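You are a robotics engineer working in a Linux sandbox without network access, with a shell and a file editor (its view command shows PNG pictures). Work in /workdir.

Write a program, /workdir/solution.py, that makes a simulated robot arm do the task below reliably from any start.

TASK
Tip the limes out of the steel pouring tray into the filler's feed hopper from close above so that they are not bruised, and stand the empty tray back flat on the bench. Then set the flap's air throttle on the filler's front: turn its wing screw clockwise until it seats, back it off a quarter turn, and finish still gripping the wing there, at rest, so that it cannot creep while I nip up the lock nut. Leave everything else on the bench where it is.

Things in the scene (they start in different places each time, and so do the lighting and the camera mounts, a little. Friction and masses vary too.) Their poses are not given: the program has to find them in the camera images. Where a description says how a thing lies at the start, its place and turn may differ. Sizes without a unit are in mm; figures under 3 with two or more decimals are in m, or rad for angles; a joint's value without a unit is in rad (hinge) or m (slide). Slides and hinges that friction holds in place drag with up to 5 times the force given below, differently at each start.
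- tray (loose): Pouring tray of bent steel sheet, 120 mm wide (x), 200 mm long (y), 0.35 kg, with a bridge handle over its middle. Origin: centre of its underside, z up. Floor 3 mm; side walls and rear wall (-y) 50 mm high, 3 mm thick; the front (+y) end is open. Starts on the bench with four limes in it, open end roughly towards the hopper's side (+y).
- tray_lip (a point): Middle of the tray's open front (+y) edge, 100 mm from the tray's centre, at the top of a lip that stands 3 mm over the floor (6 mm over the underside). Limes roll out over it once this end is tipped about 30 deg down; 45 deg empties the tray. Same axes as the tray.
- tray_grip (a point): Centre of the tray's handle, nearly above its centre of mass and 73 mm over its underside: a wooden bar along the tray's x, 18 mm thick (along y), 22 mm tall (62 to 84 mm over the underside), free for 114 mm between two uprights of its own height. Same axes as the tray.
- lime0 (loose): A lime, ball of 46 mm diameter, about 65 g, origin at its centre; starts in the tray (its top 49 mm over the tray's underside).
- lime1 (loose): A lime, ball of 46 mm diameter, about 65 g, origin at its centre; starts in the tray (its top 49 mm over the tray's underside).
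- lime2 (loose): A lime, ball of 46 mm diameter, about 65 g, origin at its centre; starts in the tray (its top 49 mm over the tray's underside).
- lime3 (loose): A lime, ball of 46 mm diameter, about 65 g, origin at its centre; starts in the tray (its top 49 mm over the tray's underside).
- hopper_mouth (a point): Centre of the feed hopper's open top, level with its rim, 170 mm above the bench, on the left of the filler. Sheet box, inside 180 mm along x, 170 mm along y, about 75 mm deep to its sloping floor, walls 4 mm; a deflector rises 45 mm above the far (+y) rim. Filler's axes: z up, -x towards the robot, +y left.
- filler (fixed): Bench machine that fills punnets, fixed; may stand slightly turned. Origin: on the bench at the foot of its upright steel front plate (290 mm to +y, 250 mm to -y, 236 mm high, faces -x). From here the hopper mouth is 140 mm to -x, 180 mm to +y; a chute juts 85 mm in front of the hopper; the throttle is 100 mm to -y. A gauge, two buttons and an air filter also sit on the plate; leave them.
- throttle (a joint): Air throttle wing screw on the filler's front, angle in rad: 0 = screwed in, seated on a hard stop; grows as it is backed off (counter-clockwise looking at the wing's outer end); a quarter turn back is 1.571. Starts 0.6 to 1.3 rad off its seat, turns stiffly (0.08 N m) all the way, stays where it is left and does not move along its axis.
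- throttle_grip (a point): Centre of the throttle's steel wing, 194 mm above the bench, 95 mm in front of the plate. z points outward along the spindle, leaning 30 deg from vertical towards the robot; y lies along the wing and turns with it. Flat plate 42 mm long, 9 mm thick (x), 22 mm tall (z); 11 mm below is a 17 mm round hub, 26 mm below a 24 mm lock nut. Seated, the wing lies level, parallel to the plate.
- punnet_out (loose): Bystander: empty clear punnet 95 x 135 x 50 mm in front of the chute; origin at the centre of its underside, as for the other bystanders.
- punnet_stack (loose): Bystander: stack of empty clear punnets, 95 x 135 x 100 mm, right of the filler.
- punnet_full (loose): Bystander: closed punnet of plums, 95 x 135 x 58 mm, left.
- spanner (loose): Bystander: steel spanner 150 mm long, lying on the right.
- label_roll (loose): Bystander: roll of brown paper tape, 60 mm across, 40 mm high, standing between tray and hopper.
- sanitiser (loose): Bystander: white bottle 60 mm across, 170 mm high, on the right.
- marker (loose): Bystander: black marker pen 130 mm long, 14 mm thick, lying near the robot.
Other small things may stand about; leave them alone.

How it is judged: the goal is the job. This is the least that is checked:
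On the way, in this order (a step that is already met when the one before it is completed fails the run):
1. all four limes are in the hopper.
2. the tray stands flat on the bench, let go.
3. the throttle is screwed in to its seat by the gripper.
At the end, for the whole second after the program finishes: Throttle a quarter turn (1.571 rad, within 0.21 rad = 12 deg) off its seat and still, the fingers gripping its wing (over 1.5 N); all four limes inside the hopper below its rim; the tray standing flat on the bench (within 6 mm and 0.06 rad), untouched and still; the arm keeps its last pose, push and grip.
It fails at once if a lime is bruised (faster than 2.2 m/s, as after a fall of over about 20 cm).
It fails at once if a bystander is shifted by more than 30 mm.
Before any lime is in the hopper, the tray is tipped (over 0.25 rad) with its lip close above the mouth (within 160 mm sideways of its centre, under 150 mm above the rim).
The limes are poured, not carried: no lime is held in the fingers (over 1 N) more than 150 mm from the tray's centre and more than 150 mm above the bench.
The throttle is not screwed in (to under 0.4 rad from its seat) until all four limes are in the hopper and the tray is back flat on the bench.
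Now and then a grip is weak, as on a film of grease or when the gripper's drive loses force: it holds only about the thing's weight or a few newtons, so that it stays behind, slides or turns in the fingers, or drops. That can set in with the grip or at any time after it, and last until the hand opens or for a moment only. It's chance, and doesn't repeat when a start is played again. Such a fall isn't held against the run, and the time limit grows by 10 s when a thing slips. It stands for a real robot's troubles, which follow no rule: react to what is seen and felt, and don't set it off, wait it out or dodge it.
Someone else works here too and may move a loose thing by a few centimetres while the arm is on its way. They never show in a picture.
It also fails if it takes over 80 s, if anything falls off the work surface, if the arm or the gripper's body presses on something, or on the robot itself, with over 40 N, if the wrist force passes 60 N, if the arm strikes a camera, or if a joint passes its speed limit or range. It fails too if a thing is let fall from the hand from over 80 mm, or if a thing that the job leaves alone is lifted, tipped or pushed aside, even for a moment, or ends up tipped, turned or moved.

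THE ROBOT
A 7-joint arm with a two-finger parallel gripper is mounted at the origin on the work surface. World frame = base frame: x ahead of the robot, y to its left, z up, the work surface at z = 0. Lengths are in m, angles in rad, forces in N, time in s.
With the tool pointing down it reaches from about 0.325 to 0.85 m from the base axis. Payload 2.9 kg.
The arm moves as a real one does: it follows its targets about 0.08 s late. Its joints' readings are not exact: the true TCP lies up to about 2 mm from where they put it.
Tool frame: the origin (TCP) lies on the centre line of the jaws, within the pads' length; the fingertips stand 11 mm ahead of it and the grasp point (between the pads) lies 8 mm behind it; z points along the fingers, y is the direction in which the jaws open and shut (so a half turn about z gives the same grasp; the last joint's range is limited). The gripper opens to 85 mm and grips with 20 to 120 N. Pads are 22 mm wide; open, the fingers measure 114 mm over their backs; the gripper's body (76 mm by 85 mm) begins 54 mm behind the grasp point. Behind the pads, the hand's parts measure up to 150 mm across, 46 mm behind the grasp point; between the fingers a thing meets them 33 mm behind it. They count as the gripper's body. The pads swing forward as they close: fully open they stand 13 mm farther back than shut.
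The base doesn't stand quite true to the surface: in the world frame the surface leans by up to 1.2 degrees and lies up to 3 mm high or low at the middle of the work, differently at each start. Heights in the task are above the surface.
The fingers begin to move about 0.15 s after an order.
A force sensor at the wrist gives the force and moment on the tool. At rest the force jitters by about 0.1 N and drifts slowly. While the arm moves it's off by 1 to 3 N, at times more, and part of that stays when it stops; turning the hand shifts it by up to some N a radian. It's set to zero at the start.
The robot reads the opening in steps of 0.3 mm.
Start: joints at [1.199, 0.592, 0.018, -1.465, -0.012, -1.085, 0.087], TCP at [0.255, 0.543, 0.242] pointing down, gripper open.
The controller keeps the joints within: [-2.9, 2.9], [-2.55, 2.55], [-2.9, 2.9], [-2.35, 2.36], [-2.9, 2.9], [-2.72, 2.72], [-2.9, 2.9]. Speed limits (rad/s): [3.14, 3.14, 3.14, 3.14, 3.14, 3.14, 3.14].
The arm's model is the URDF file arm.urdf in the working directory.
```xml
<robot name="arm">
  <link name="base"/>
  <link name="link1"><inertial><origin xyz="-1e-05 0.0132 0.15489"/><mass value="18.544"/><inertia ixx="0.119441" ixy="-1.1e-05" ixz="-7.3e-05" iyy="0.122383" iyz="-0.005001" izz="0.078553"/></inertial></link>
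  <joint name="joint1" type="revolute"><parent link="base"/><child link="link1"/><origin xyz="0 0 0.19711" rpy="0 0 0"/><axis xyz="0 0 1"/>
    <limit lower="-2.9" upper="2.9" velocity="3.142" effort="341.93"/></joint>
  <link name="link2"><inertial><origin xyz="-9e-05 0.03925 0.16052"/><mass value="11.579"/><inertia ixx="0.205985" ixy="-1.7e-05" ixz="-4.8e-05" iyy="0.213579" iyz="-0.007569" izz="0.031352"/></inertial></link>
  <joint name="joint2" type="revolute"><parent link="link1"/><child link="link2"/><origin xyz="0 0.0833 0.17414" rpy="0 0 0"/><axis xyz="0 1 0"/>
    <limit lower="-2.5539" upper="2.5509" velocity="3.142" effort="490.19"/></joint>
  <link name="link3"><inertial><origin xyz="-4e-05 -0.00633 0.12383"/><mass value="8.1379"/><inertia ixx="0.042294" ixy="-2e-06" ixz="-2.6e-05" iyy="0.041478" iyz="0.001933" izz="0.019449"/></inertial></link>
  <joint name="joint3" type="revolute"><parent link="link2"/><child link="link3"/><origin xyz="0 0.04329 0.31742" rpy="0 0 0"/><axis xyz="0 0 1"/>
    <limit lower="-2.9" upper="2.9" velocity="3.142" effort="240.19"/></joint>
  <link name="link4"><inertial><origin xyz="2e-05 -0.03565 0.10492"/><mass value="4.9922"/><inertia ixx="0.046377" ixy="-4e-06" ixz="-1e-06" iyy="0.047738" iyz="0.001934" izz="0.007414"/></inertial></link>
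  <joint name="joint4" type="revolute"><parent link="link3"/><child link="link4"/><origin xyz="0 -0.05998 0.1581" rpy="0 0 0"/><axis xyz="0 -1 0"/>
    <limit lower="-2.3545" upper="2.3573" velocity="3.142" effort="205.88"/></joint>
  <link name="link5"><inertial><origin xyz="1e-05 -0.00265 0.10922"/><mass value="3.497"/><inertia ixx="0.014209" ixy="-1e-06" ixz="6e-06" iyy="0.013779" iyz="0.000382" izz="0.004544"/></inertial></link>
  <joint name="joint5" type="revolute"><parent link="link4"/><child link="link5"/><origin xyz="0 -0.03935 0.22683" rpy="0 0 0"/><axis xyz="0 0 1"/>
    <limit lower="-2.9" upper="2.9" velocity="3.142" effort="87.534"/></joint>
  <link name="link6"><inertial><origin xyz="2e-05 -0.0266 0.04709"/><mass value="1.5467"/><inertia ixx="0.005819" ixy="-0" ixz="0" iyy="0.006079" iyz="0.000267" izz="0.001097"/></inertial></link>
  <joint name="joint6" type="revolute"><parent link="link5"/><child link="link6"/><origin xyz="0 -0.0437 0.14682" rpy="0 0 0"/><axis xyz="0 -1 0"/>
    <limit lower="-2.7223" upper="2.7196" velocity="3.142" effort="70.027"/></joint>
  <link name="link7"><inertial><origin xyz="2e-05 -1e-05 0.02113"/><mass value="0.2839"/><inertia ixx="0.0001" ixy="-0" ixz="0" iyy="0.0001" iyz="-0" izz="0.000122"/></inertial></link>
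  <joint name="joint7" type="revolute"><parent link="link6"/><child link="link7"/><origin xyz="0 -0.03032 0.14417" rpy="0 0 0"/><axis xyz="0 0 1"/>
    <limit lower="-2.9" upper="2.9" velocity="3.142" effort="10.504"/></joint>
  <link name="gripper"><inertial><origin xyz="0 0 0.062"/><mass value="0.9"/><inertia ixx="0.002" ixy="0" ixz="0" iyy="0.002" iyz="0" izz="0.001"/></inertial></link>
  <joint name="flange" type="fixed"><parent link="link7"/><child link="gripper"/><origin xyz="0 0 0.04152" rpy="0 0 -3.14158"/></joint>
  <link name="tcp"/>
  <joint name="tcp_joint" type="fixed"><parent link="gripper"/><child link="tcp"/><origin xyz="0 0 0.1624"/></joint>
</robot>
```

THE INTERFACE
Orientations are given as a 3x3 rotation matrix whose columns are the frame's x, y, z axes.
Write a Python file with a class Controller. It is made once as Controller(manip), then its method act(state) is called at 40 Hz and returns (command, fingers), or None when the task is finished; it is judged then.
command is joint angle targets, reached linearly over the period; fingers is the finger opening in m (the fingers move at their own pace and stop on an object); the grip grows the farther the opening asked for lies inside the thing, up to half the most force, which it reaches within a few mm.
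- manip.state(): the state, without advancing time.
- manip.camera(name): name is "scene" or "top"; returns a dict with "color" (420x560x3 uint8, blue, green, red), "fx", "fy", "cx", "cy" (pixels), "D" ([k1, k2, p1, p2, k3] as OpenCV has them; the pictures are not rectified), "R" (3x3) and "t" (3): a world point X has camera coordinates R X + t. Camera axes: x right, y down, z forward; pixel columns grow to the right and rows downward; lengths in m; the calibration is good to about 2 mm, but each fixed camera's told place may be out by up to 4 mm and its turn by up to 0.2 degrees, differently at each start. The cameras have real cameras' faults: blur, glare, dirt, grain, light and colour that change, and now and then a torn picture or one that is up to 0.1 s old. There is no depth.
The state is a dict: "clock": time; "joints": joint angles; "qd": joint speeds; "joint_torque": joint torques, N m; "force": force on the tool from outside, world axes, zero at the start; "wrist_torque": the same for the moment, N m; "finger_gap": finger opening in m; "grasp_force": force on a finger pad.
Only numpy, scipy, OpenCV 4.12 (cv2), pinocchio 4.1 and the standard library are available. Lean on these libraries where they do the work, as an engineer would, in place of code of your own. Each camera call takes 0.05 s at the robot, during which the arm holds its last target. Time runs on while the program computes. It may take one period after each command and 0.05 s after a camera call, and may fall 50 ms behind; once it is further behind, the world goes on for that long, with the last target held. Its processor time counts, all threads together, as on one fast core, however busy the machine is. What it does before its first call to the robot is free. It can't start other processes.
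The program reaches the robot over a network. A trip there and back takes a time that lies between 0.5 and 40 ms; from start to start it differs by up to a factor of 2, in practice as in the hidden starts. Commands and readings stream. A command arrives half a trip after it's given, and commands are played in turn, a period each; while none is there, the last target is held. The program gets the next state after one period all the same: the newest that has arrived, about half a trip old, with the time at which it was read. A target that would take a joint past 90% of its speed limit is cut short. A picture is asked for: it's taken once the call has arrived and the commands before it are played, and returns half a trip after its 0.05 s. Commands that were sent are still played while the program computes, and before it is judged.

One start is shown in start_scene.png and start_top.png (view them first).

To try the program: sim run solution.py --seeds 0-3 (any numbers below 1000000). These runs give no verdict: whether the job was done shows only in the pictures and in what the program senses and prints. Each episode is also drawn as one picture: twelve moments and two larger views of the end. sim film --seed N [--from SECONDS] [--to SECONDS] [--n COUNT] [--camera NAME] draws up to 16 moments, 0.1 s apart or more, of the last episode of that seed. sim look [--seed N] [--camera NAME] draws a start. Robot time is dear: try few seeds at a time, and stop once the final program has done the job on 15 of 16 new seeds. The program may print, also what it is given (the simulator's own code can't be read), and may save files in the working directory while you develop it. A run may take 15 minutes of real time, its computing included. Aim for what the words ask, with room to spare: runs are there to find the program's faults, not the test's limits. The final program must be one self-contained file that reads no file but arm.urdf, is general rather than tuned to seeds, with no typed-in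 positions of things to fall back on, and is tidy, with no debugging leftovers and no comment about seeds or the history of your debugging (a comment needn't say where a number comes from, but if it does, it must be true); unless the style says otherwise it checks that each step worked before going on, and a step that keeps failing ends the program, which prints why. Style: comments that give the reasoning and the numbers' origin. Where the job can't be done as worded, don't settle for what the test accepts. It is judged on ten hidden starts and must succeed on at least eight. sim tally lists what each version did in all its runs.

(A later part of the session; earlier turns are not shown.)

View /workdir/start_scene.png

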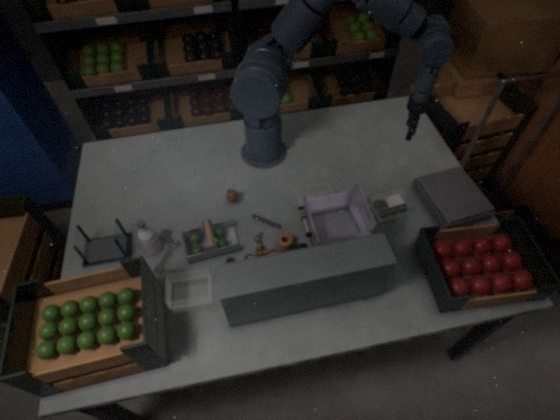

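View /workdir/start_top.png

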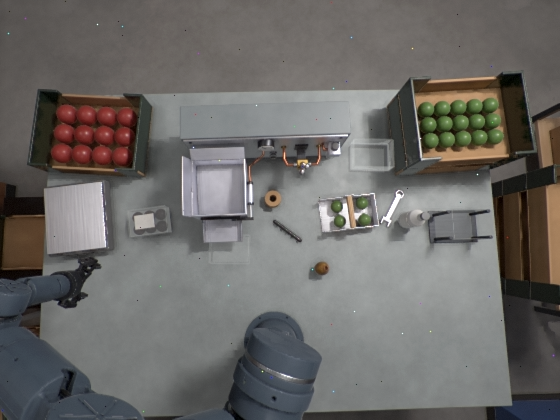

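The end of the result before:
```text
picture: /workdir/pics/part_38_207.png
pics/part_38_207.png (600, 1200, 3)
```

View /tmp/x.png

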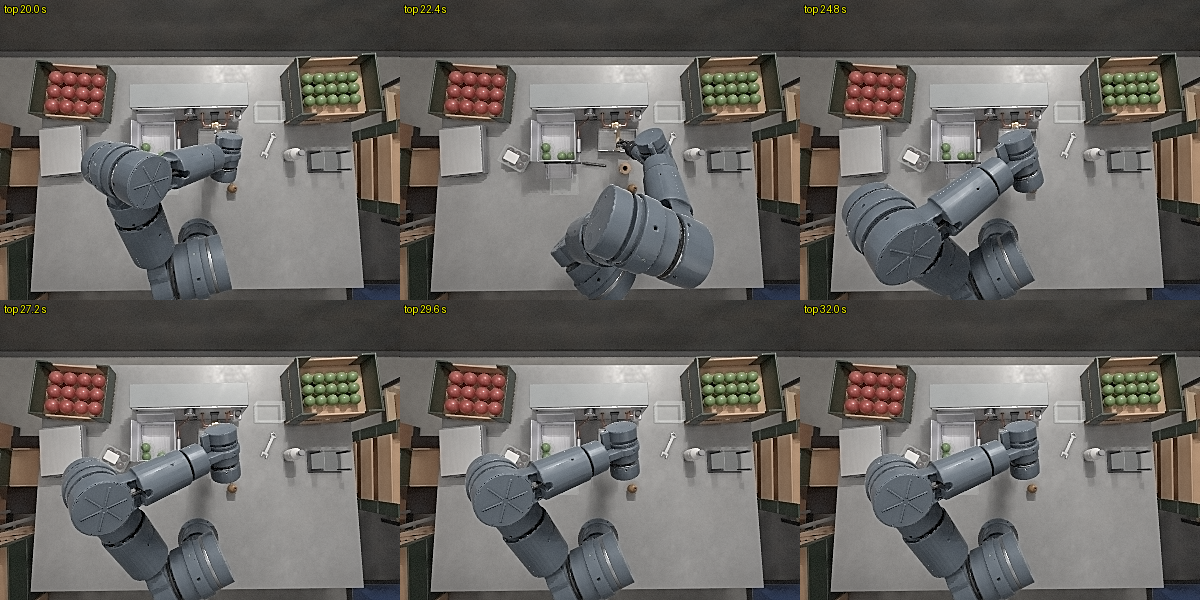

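```bash
cd /workdir && for d in $(ls -tr /tmp/bash_jobs.*/ -d); do :; done; grep -l "215" /tmp/bash_jobs.*/*/stdout | xargs grep -l "limes are poured" | xargs ls -tr | tail -5; for f in $(grep -l "limes are poured" /tmp/bash_jobs.*/*/stdout | xargs ls -tr | tail -5); do echo == $f; grep -v '^ *\(self\|#\)' $f | grep -E "seed|poured and the tray is back on the bench$|filler at \[" | head -40; done
```

```text
logs
solution.py
trial.py
dev
pics
== logs
== solution.py
== trial.py
== dev
== pics
grep: logs: Is a directory
grep: dev: Is a directory
grep: pics: Is a directory
```

```bash
cd /workdir && cat > /tmp/e.py <<'E'
import cv2,numpy as np,subprocess
seeds=[103,104]+list(range(200,216))
def film(s,*a):
    o=subprocess.run(['sim','film','--seed',str(s),'--camera','top',*map(str,a)],capture_output=True,text=True).stdout
    return cv2.imread(o.split()[-1])
tiles=[]
for k,s in enumerate(seeds):
    t0,t1=(17,26) if s!=104 else (34,43)
    im=film(s,'--from',t0,'--to',t1,'--n',16)
    h,w=im.shape[0]//4,im.shape[1]//4
    fr=[im[i*h:(i+1)*h,j*w:(j+1)*w] for i in range(4) for j in range(4)]
    a=cv2.imread(f'pics/part_{2+2*k}_{s}.png')[:,:600]
    sm=cv2.resize(a,(w,h),interpolation=cv2.INTER_AREA)
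    d=[(np.abs(f.astype(int)-sm).max(2)[int(h*.33):int(h*.66),int(w*.35):int(w*.6)]>30).mean() for f in fr]
    t=np.linspace(t0,t1,16)[int(np.argmin(d))]
    b=film(s,'--from',round(t,1),'--to',round(t+.1,1),'--n',2)[:,:600]
    np.save(f'/tmp/ab{s}.npy',np.array([a,b]))
    ga,gb=[cv2.cvtColor(x,cv2.COLOR_BGR2GRAY) for x in (a,b)]
    x=cv2.resize(cv2.merge([gb,gb,ga])[135:315,190:460],(660,440),interpolation=cv2.INTER_CUBIC)
    cv2.putText(x,f'{s} {t:.1f}',(5,25),0,0.8,(0,255,255),2)
    tiles.append(x)
for h in range(2):
    T=tiles[9*h:9*h+9]
    cv2.imwrite(f'/tmp/top{h}.png',np.vstack([np.hstack(T[i:i+3]) for i in (0,3,6)]))
E
python3 /tmp/e.py
```

View /tmp/top0.png

View /tmp/top1.png

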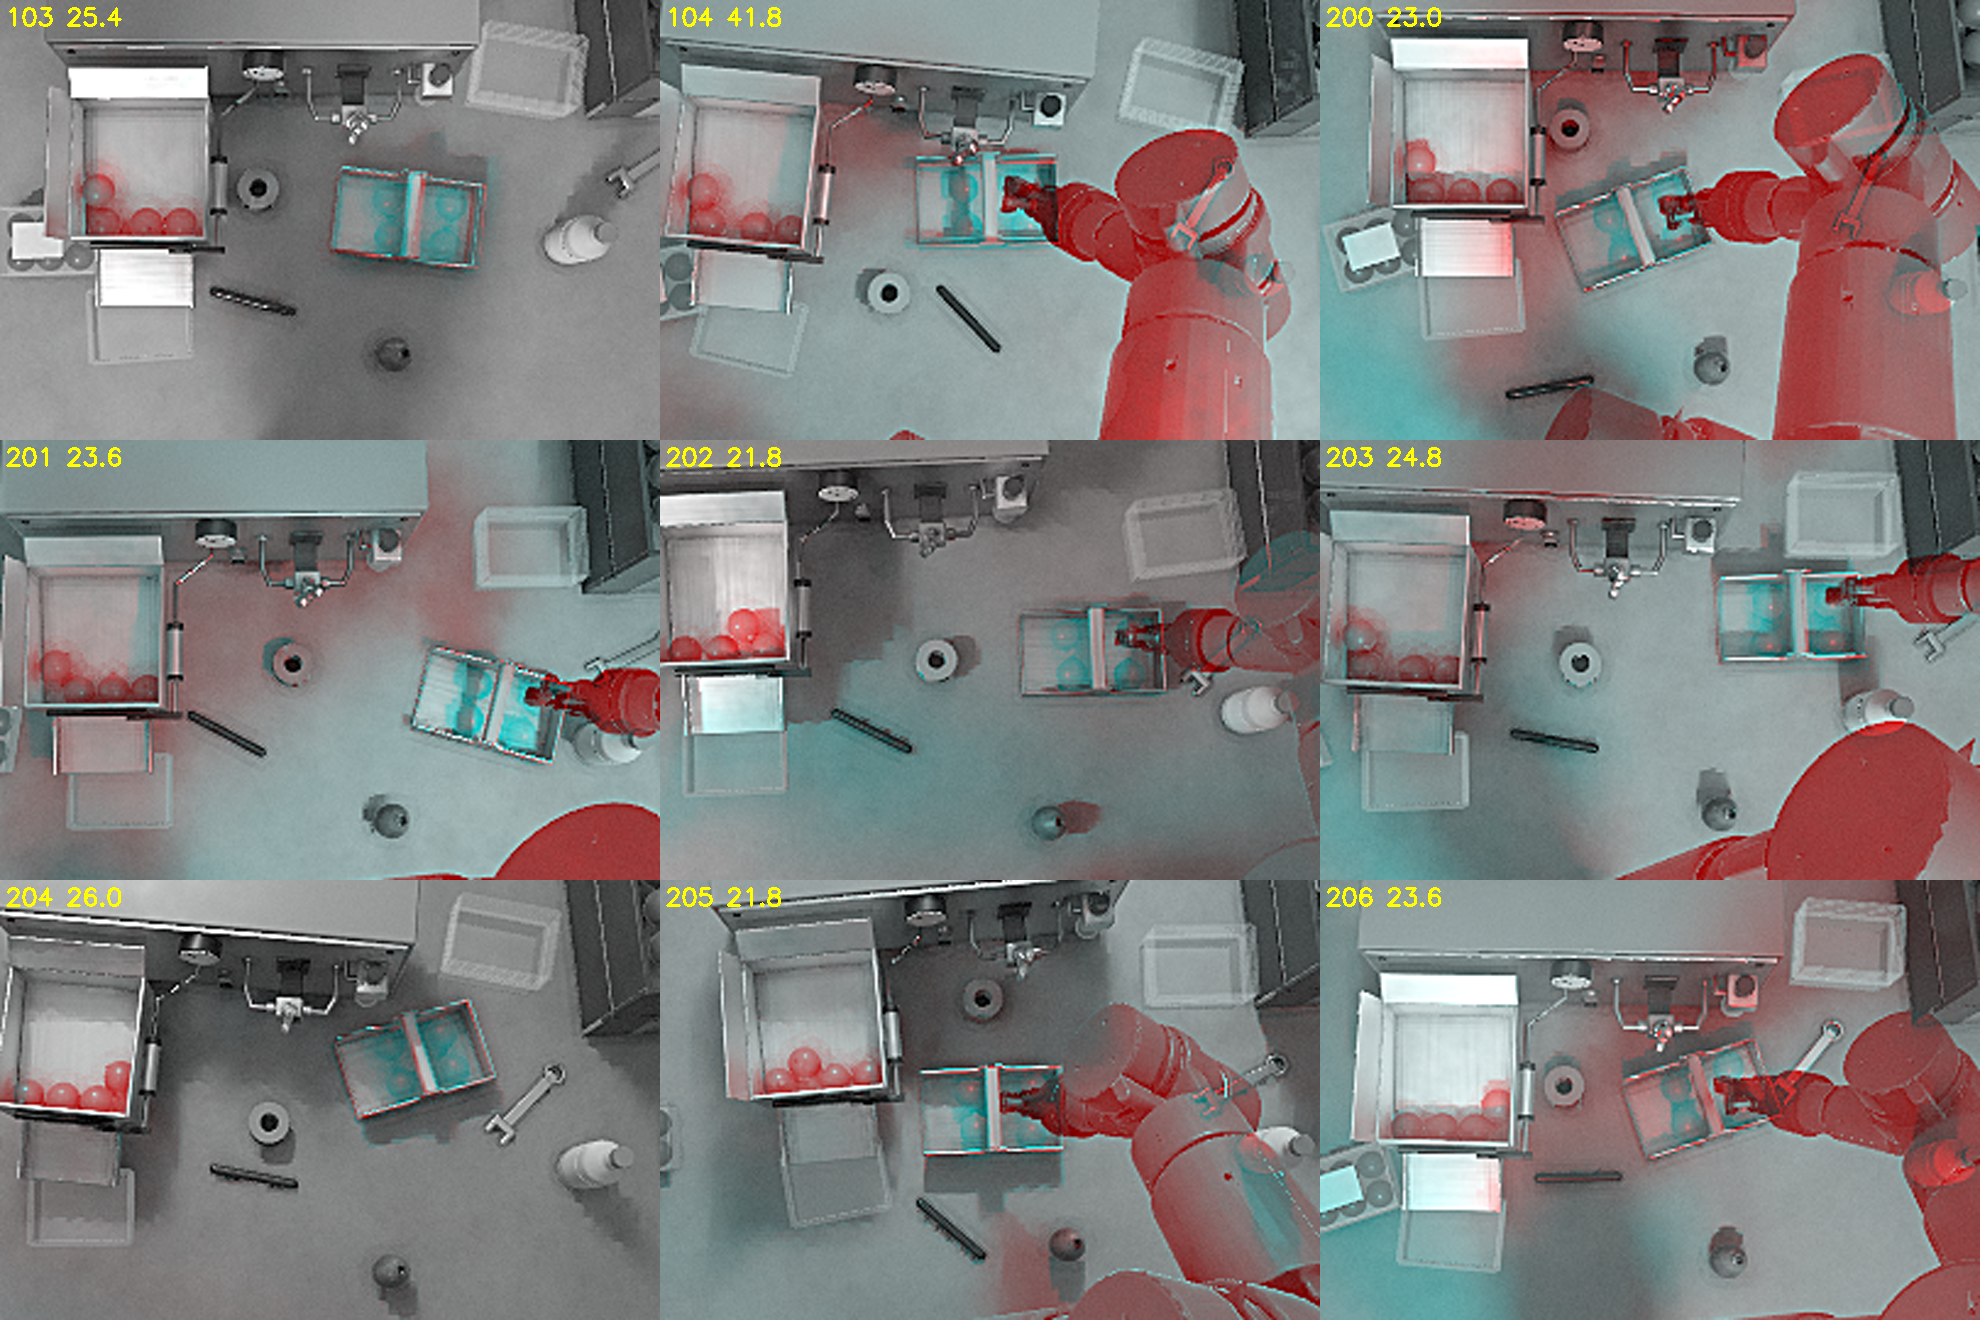

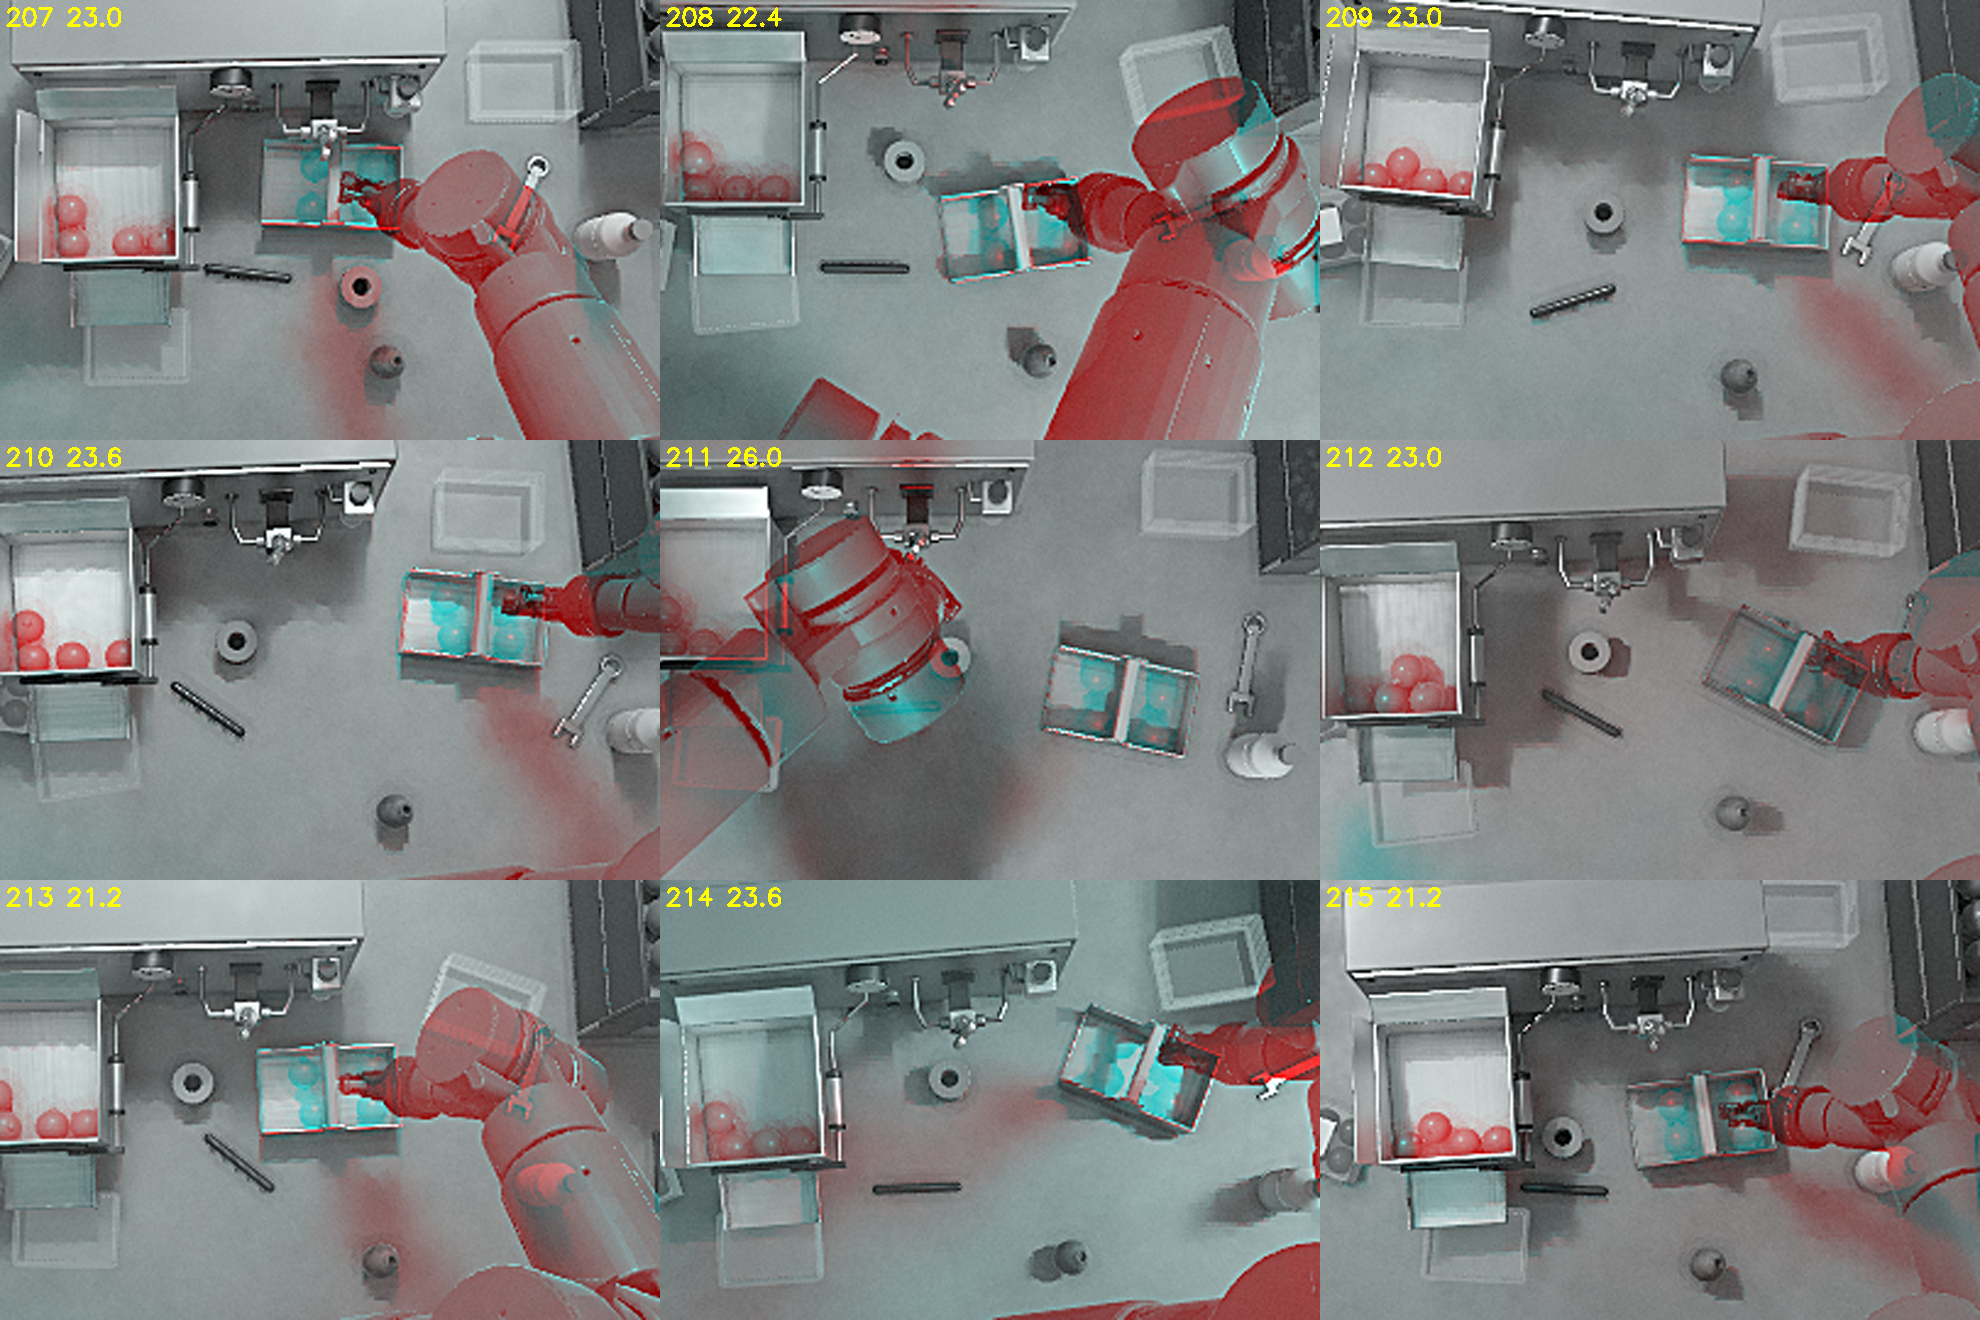

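```bash
cd /workdir && cat > /tmp/f.py <<'E'
import cv2,numpy as np
seeds=[103,104]+list(range(200,216))
def hp(x):
    g=np.log(cv2.cvtColor(x,cv2.COLOR_BGR2GRAY).astype(np.float32)+8)
    return cv2.GaussianBlur(g,(0,0),0.8)-cv2.GaussianBlur(g,(0,0),3)
def flow(a,b):
    A,B=hp(a),hp(b); out=[]
    for y in range(70,380,6):
        for x in range(40,560,6):
            t=A[y-8:y+9,x-8:x+9]
            if t.std()<0.018: continue
            r=cv2.matchTemplate(B[y-11:y+12,x-11:x+12],t,cv2.TM_CCOEFF_NORMED)
            i,j=np.unravel_index(r.argmax(),r.shape)
            if r.max()>0.85 and r.max()-r[3,3]>0.06: out.append((x,y,j-3,i-3))
    return out
tiles={0:[],1:[]}
for k,s in enumerate(seeds):
    a,b=np.load(f'/tmp/ab{s}.npy'); e=cv2.imread(f'pics/part_{2+2*k}_{s}.png')[:,600:]
    sc=cv2.imread(f'pics/part_{3+2*k}_{s}.png')
    for c,(im,fl) in enumerate(((a,flow(a,b)+flow(a,e)),(sc[:,:600].copy(),flow(sc[:,:600],sc[:,600:])))):
        im=im.copy()
        for x,y,dx,dy in fl: cv2.circle(im,(x,y),2,(255,0,255),-1)
        cv2.putText(im,str(s),(50,100),0,0.8,(0,255,255),2)
        tiles[c].append(im[70:380,40:560])
for c in (0,1):
    T=tiles[c]+[tiles[c][0]*0]*2
    cv2.imwrite(f'/tmp/fl{c}.png',np.vstack([np.hstack(T[i:i+4]) for i in range(0,20,4)]))
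E
python3 /tmp/f.py
```

View /tmp/fl0.png

View /tmp/fl1.png

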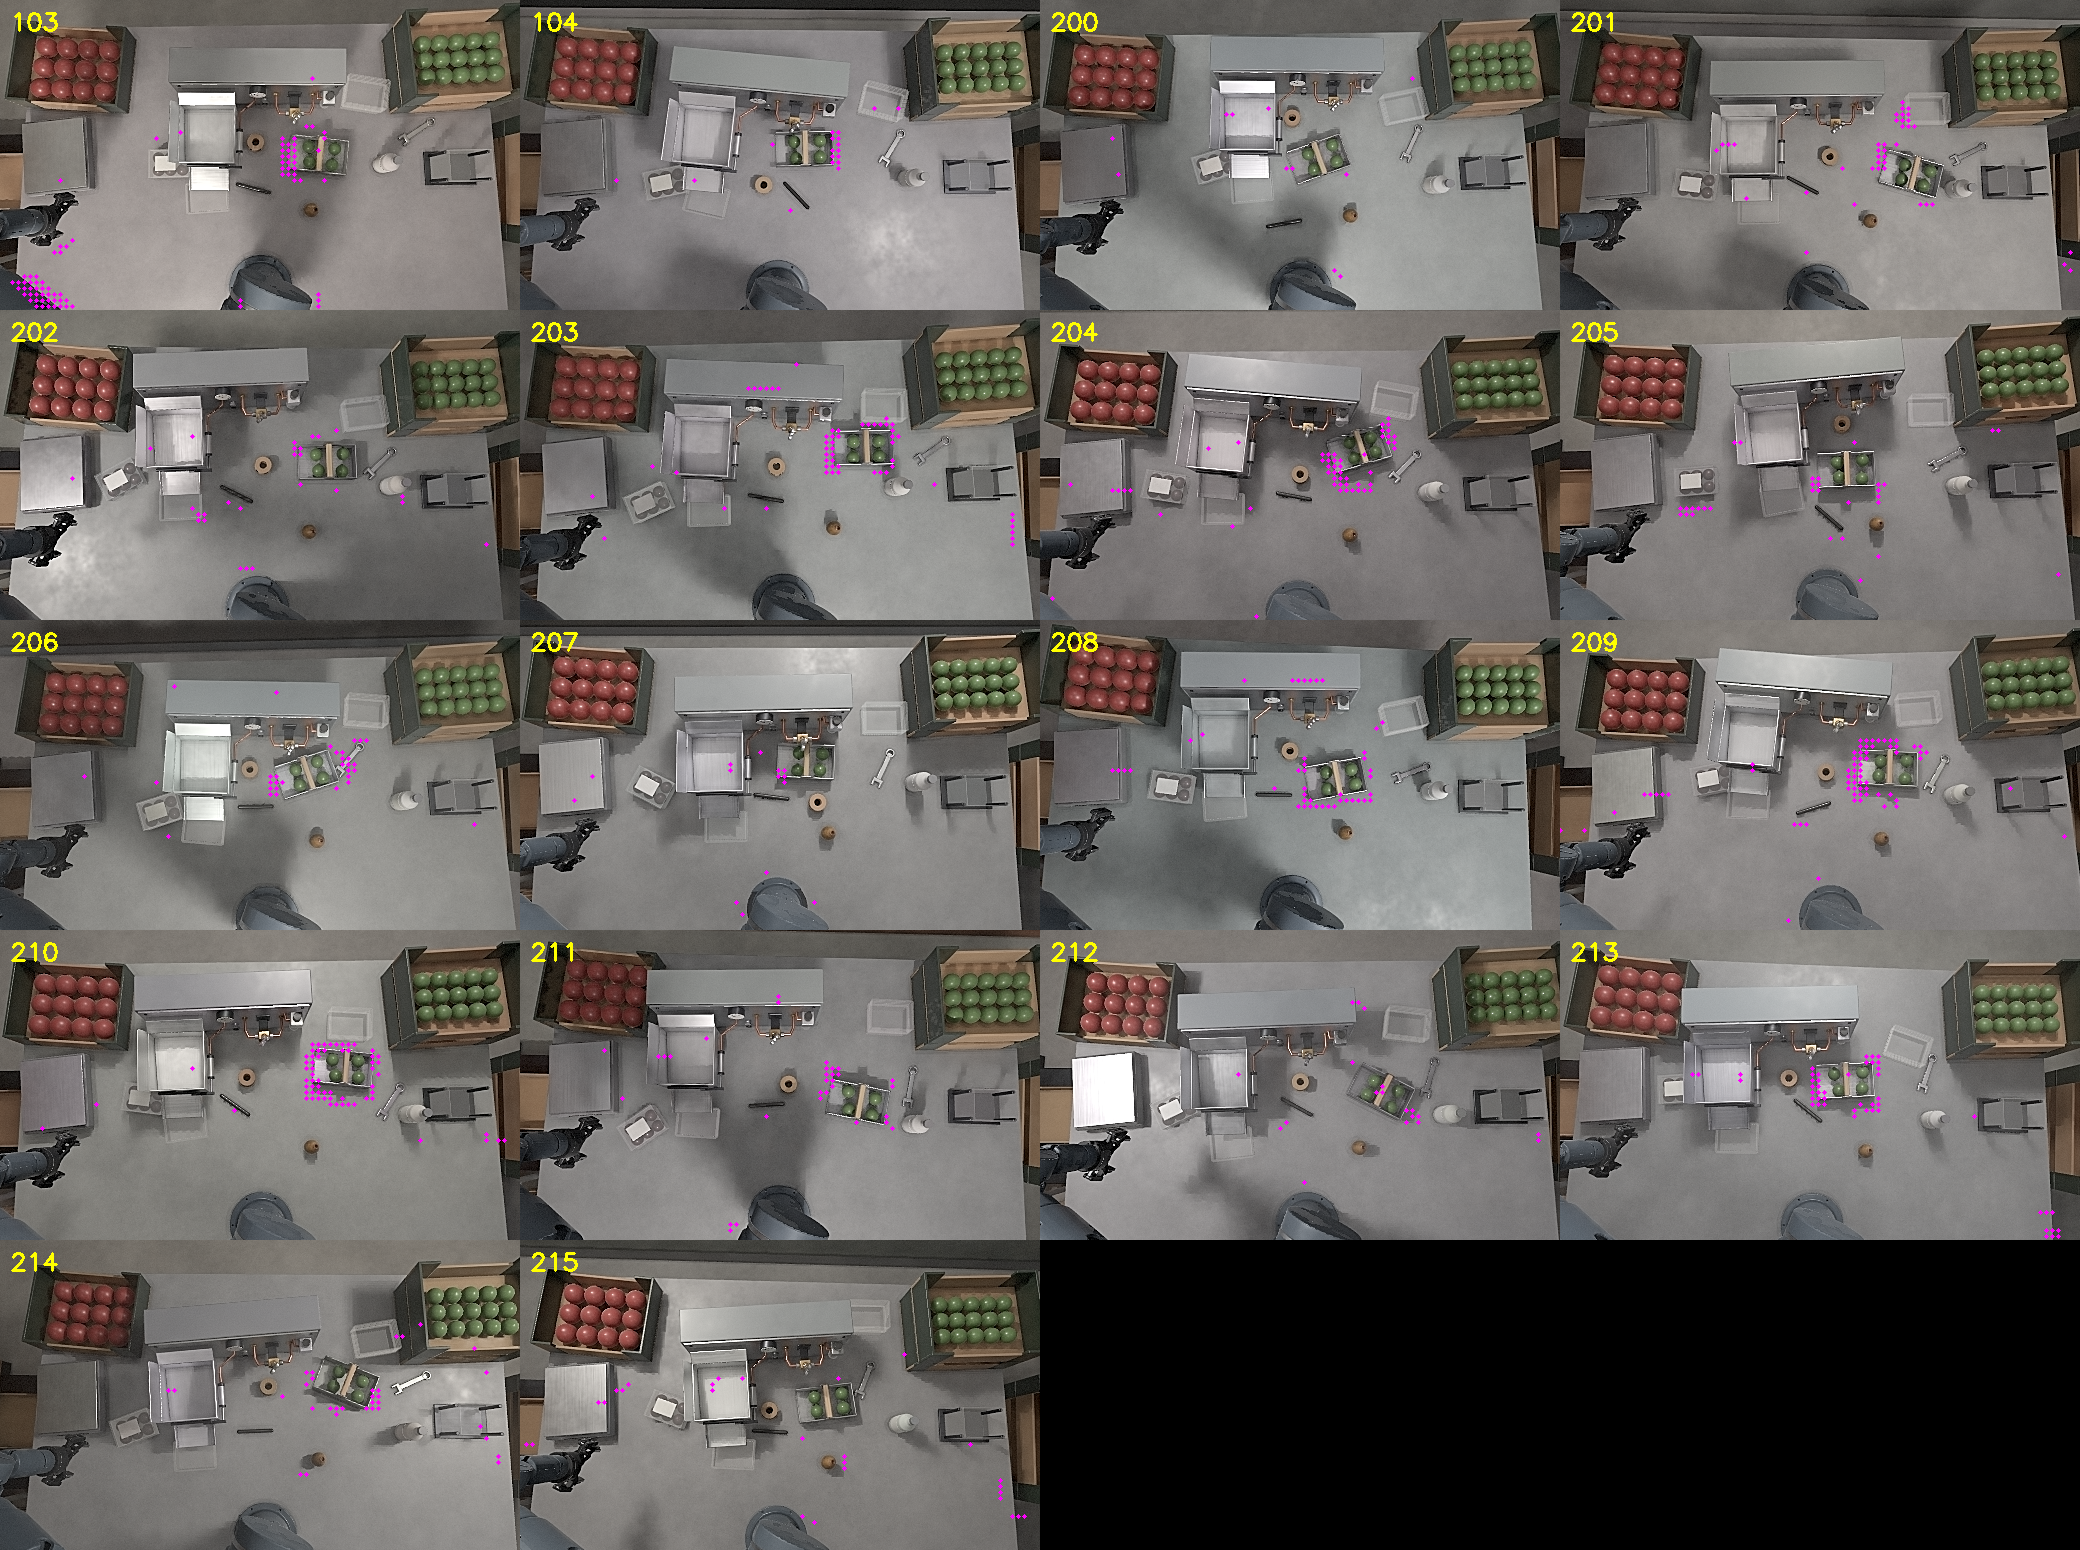

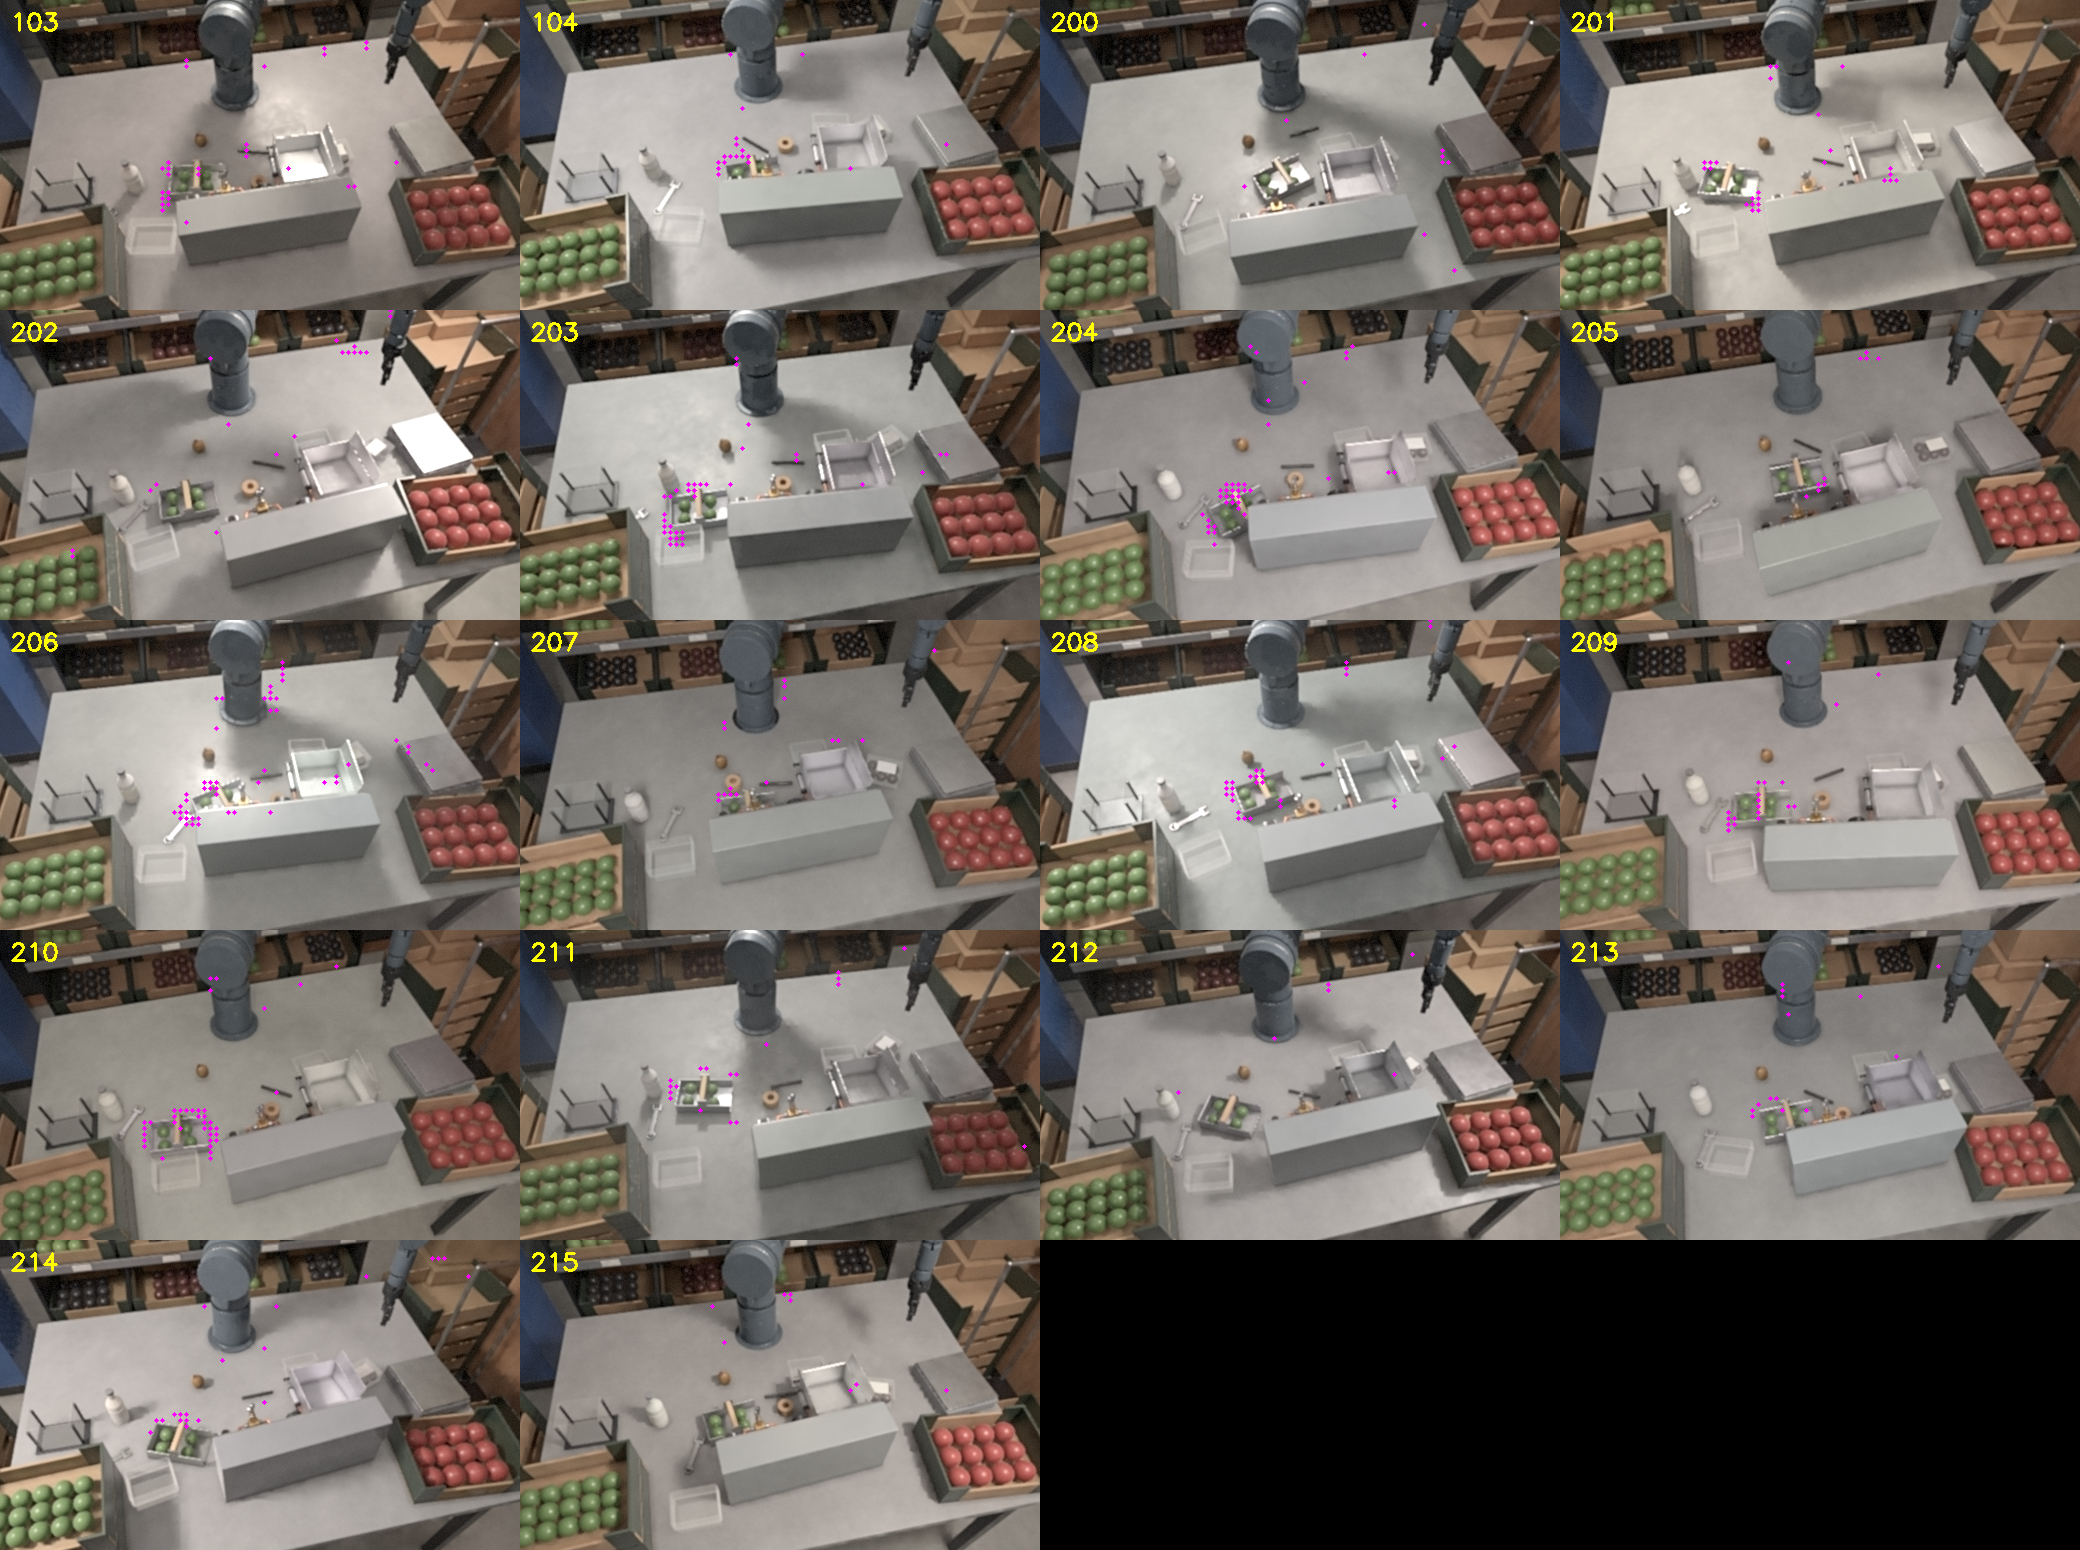

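```bash
cd /workdir && cat > /tmp/g.py <<'E'
import cv2,numpy as np,subprocess
def film(s,*a):
    o=subprocess.run(['sim','film','--seed',str(s),'--camera','scene',*map(str,a)],capture_output=True,text=True).stdout
    return cv2.imread(o.split()[-1])
ts=[(0,5),(7,8),(8.5,9),(9.5,10),(10.5,12),(16,18),(19,20),(21,30)]
fr=[]
for a,b in ts:
    im=film(206,'--from',a,'--to',b,'--n',2); fr+=[(a,im[:,:600]),(b,im[:,600:])]
g=lambda x:cv2.cvtColor(x,cv2.COLOR_BGR2GRAY)
T=[]
for t,f in fr:
    x=cv2.resize(cv2.merge([g(f),g(f),g(fr[0][1])])[215:305,190:310],None,fx=4,fy=4,interpolation=cv2.INTER_CUBIC)
    cv2.putText(x,str(t),(5,25),0,0.8,(0,255,255),2);T.append(x)
    w=np.maximum(g(f)[268:296,198:222].astype(float)-215,0); yy,xx=np.mgrid[:28,:24]
    print(t,(w*xx).sum()/w.sum(),(w*yy).sum()/w.sum())
cv2.imwrite('/tmp/x.png',np.vstack([np.hstack(T[i:i+4]) for i in range(0,16,4)]))
E
python3 /tmp/g.py
```

View /tmp/x.png

```text
0 16.470386943932613 13.142932350618583
5 16.46533367956375 13.125421968319916
7 16.334172118772017 13.256668344237545
8 16.336018122325697 13.254971054618675
8.5 16.34509705066801 13.24804638265692
9 16.343915343915345 13.247669438145628
9.5 16.34715549936789 13.241213653603035
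10 16.34504550050556 13.242669362992922
10.5 16.52086513994911 12.956997455470738
12 16.32492431886983 13.055247225025226
16 16.299550673989017 13.078132800798802
18 16.118732261116367 13.250236518448439
19 16.116532449076267 13.254381809568924
20 16.12663340460917 13.239011641720124
21 16.131334760885082 13.236021889126814
30 16.289565651522715 13.0863704443335
```

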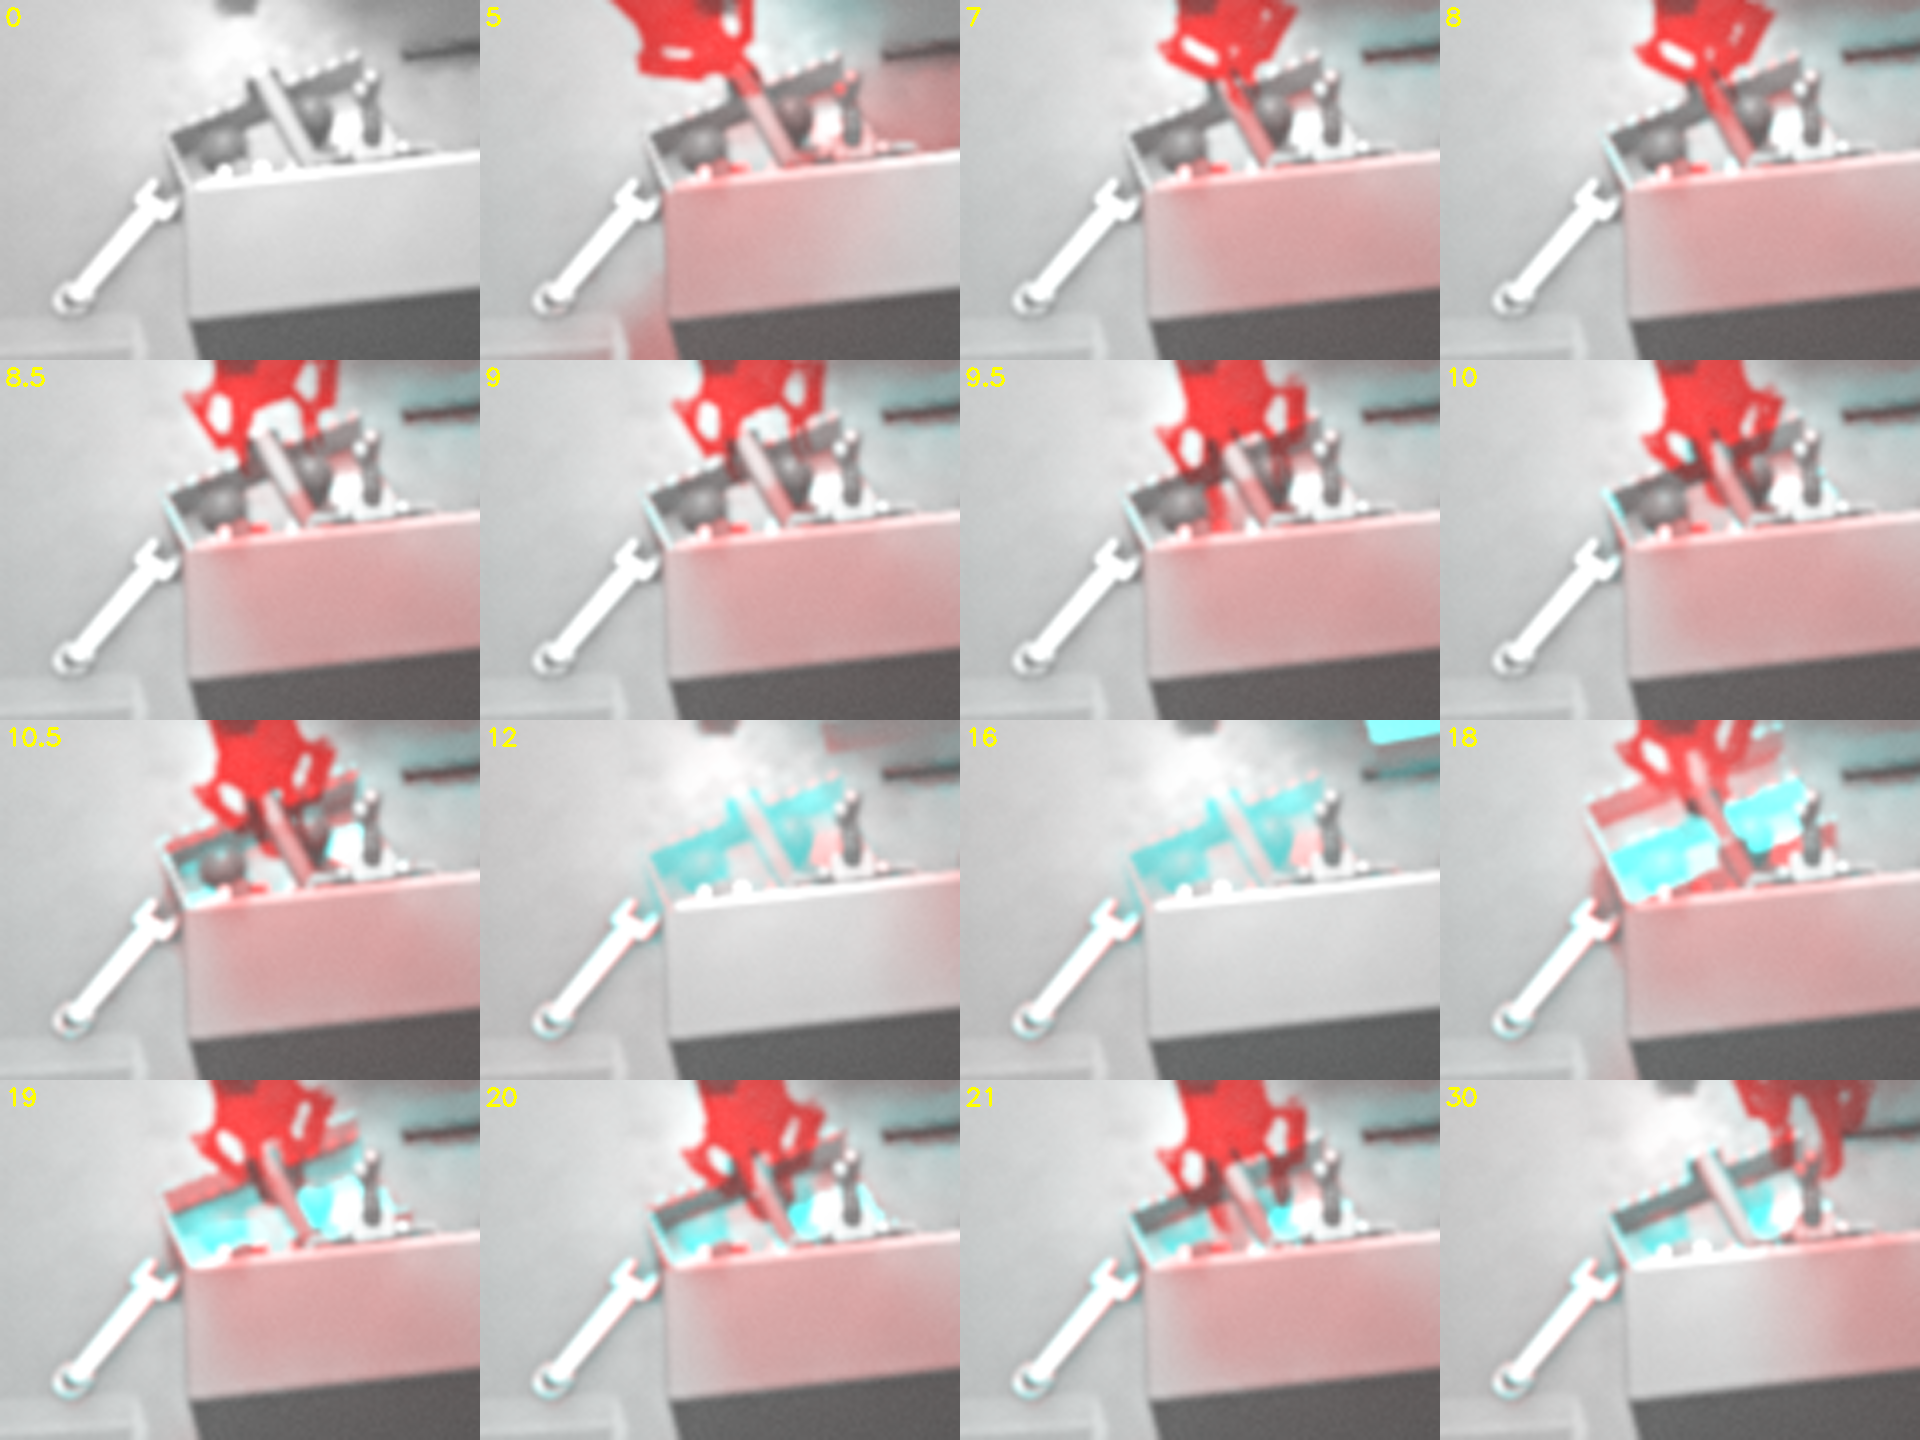

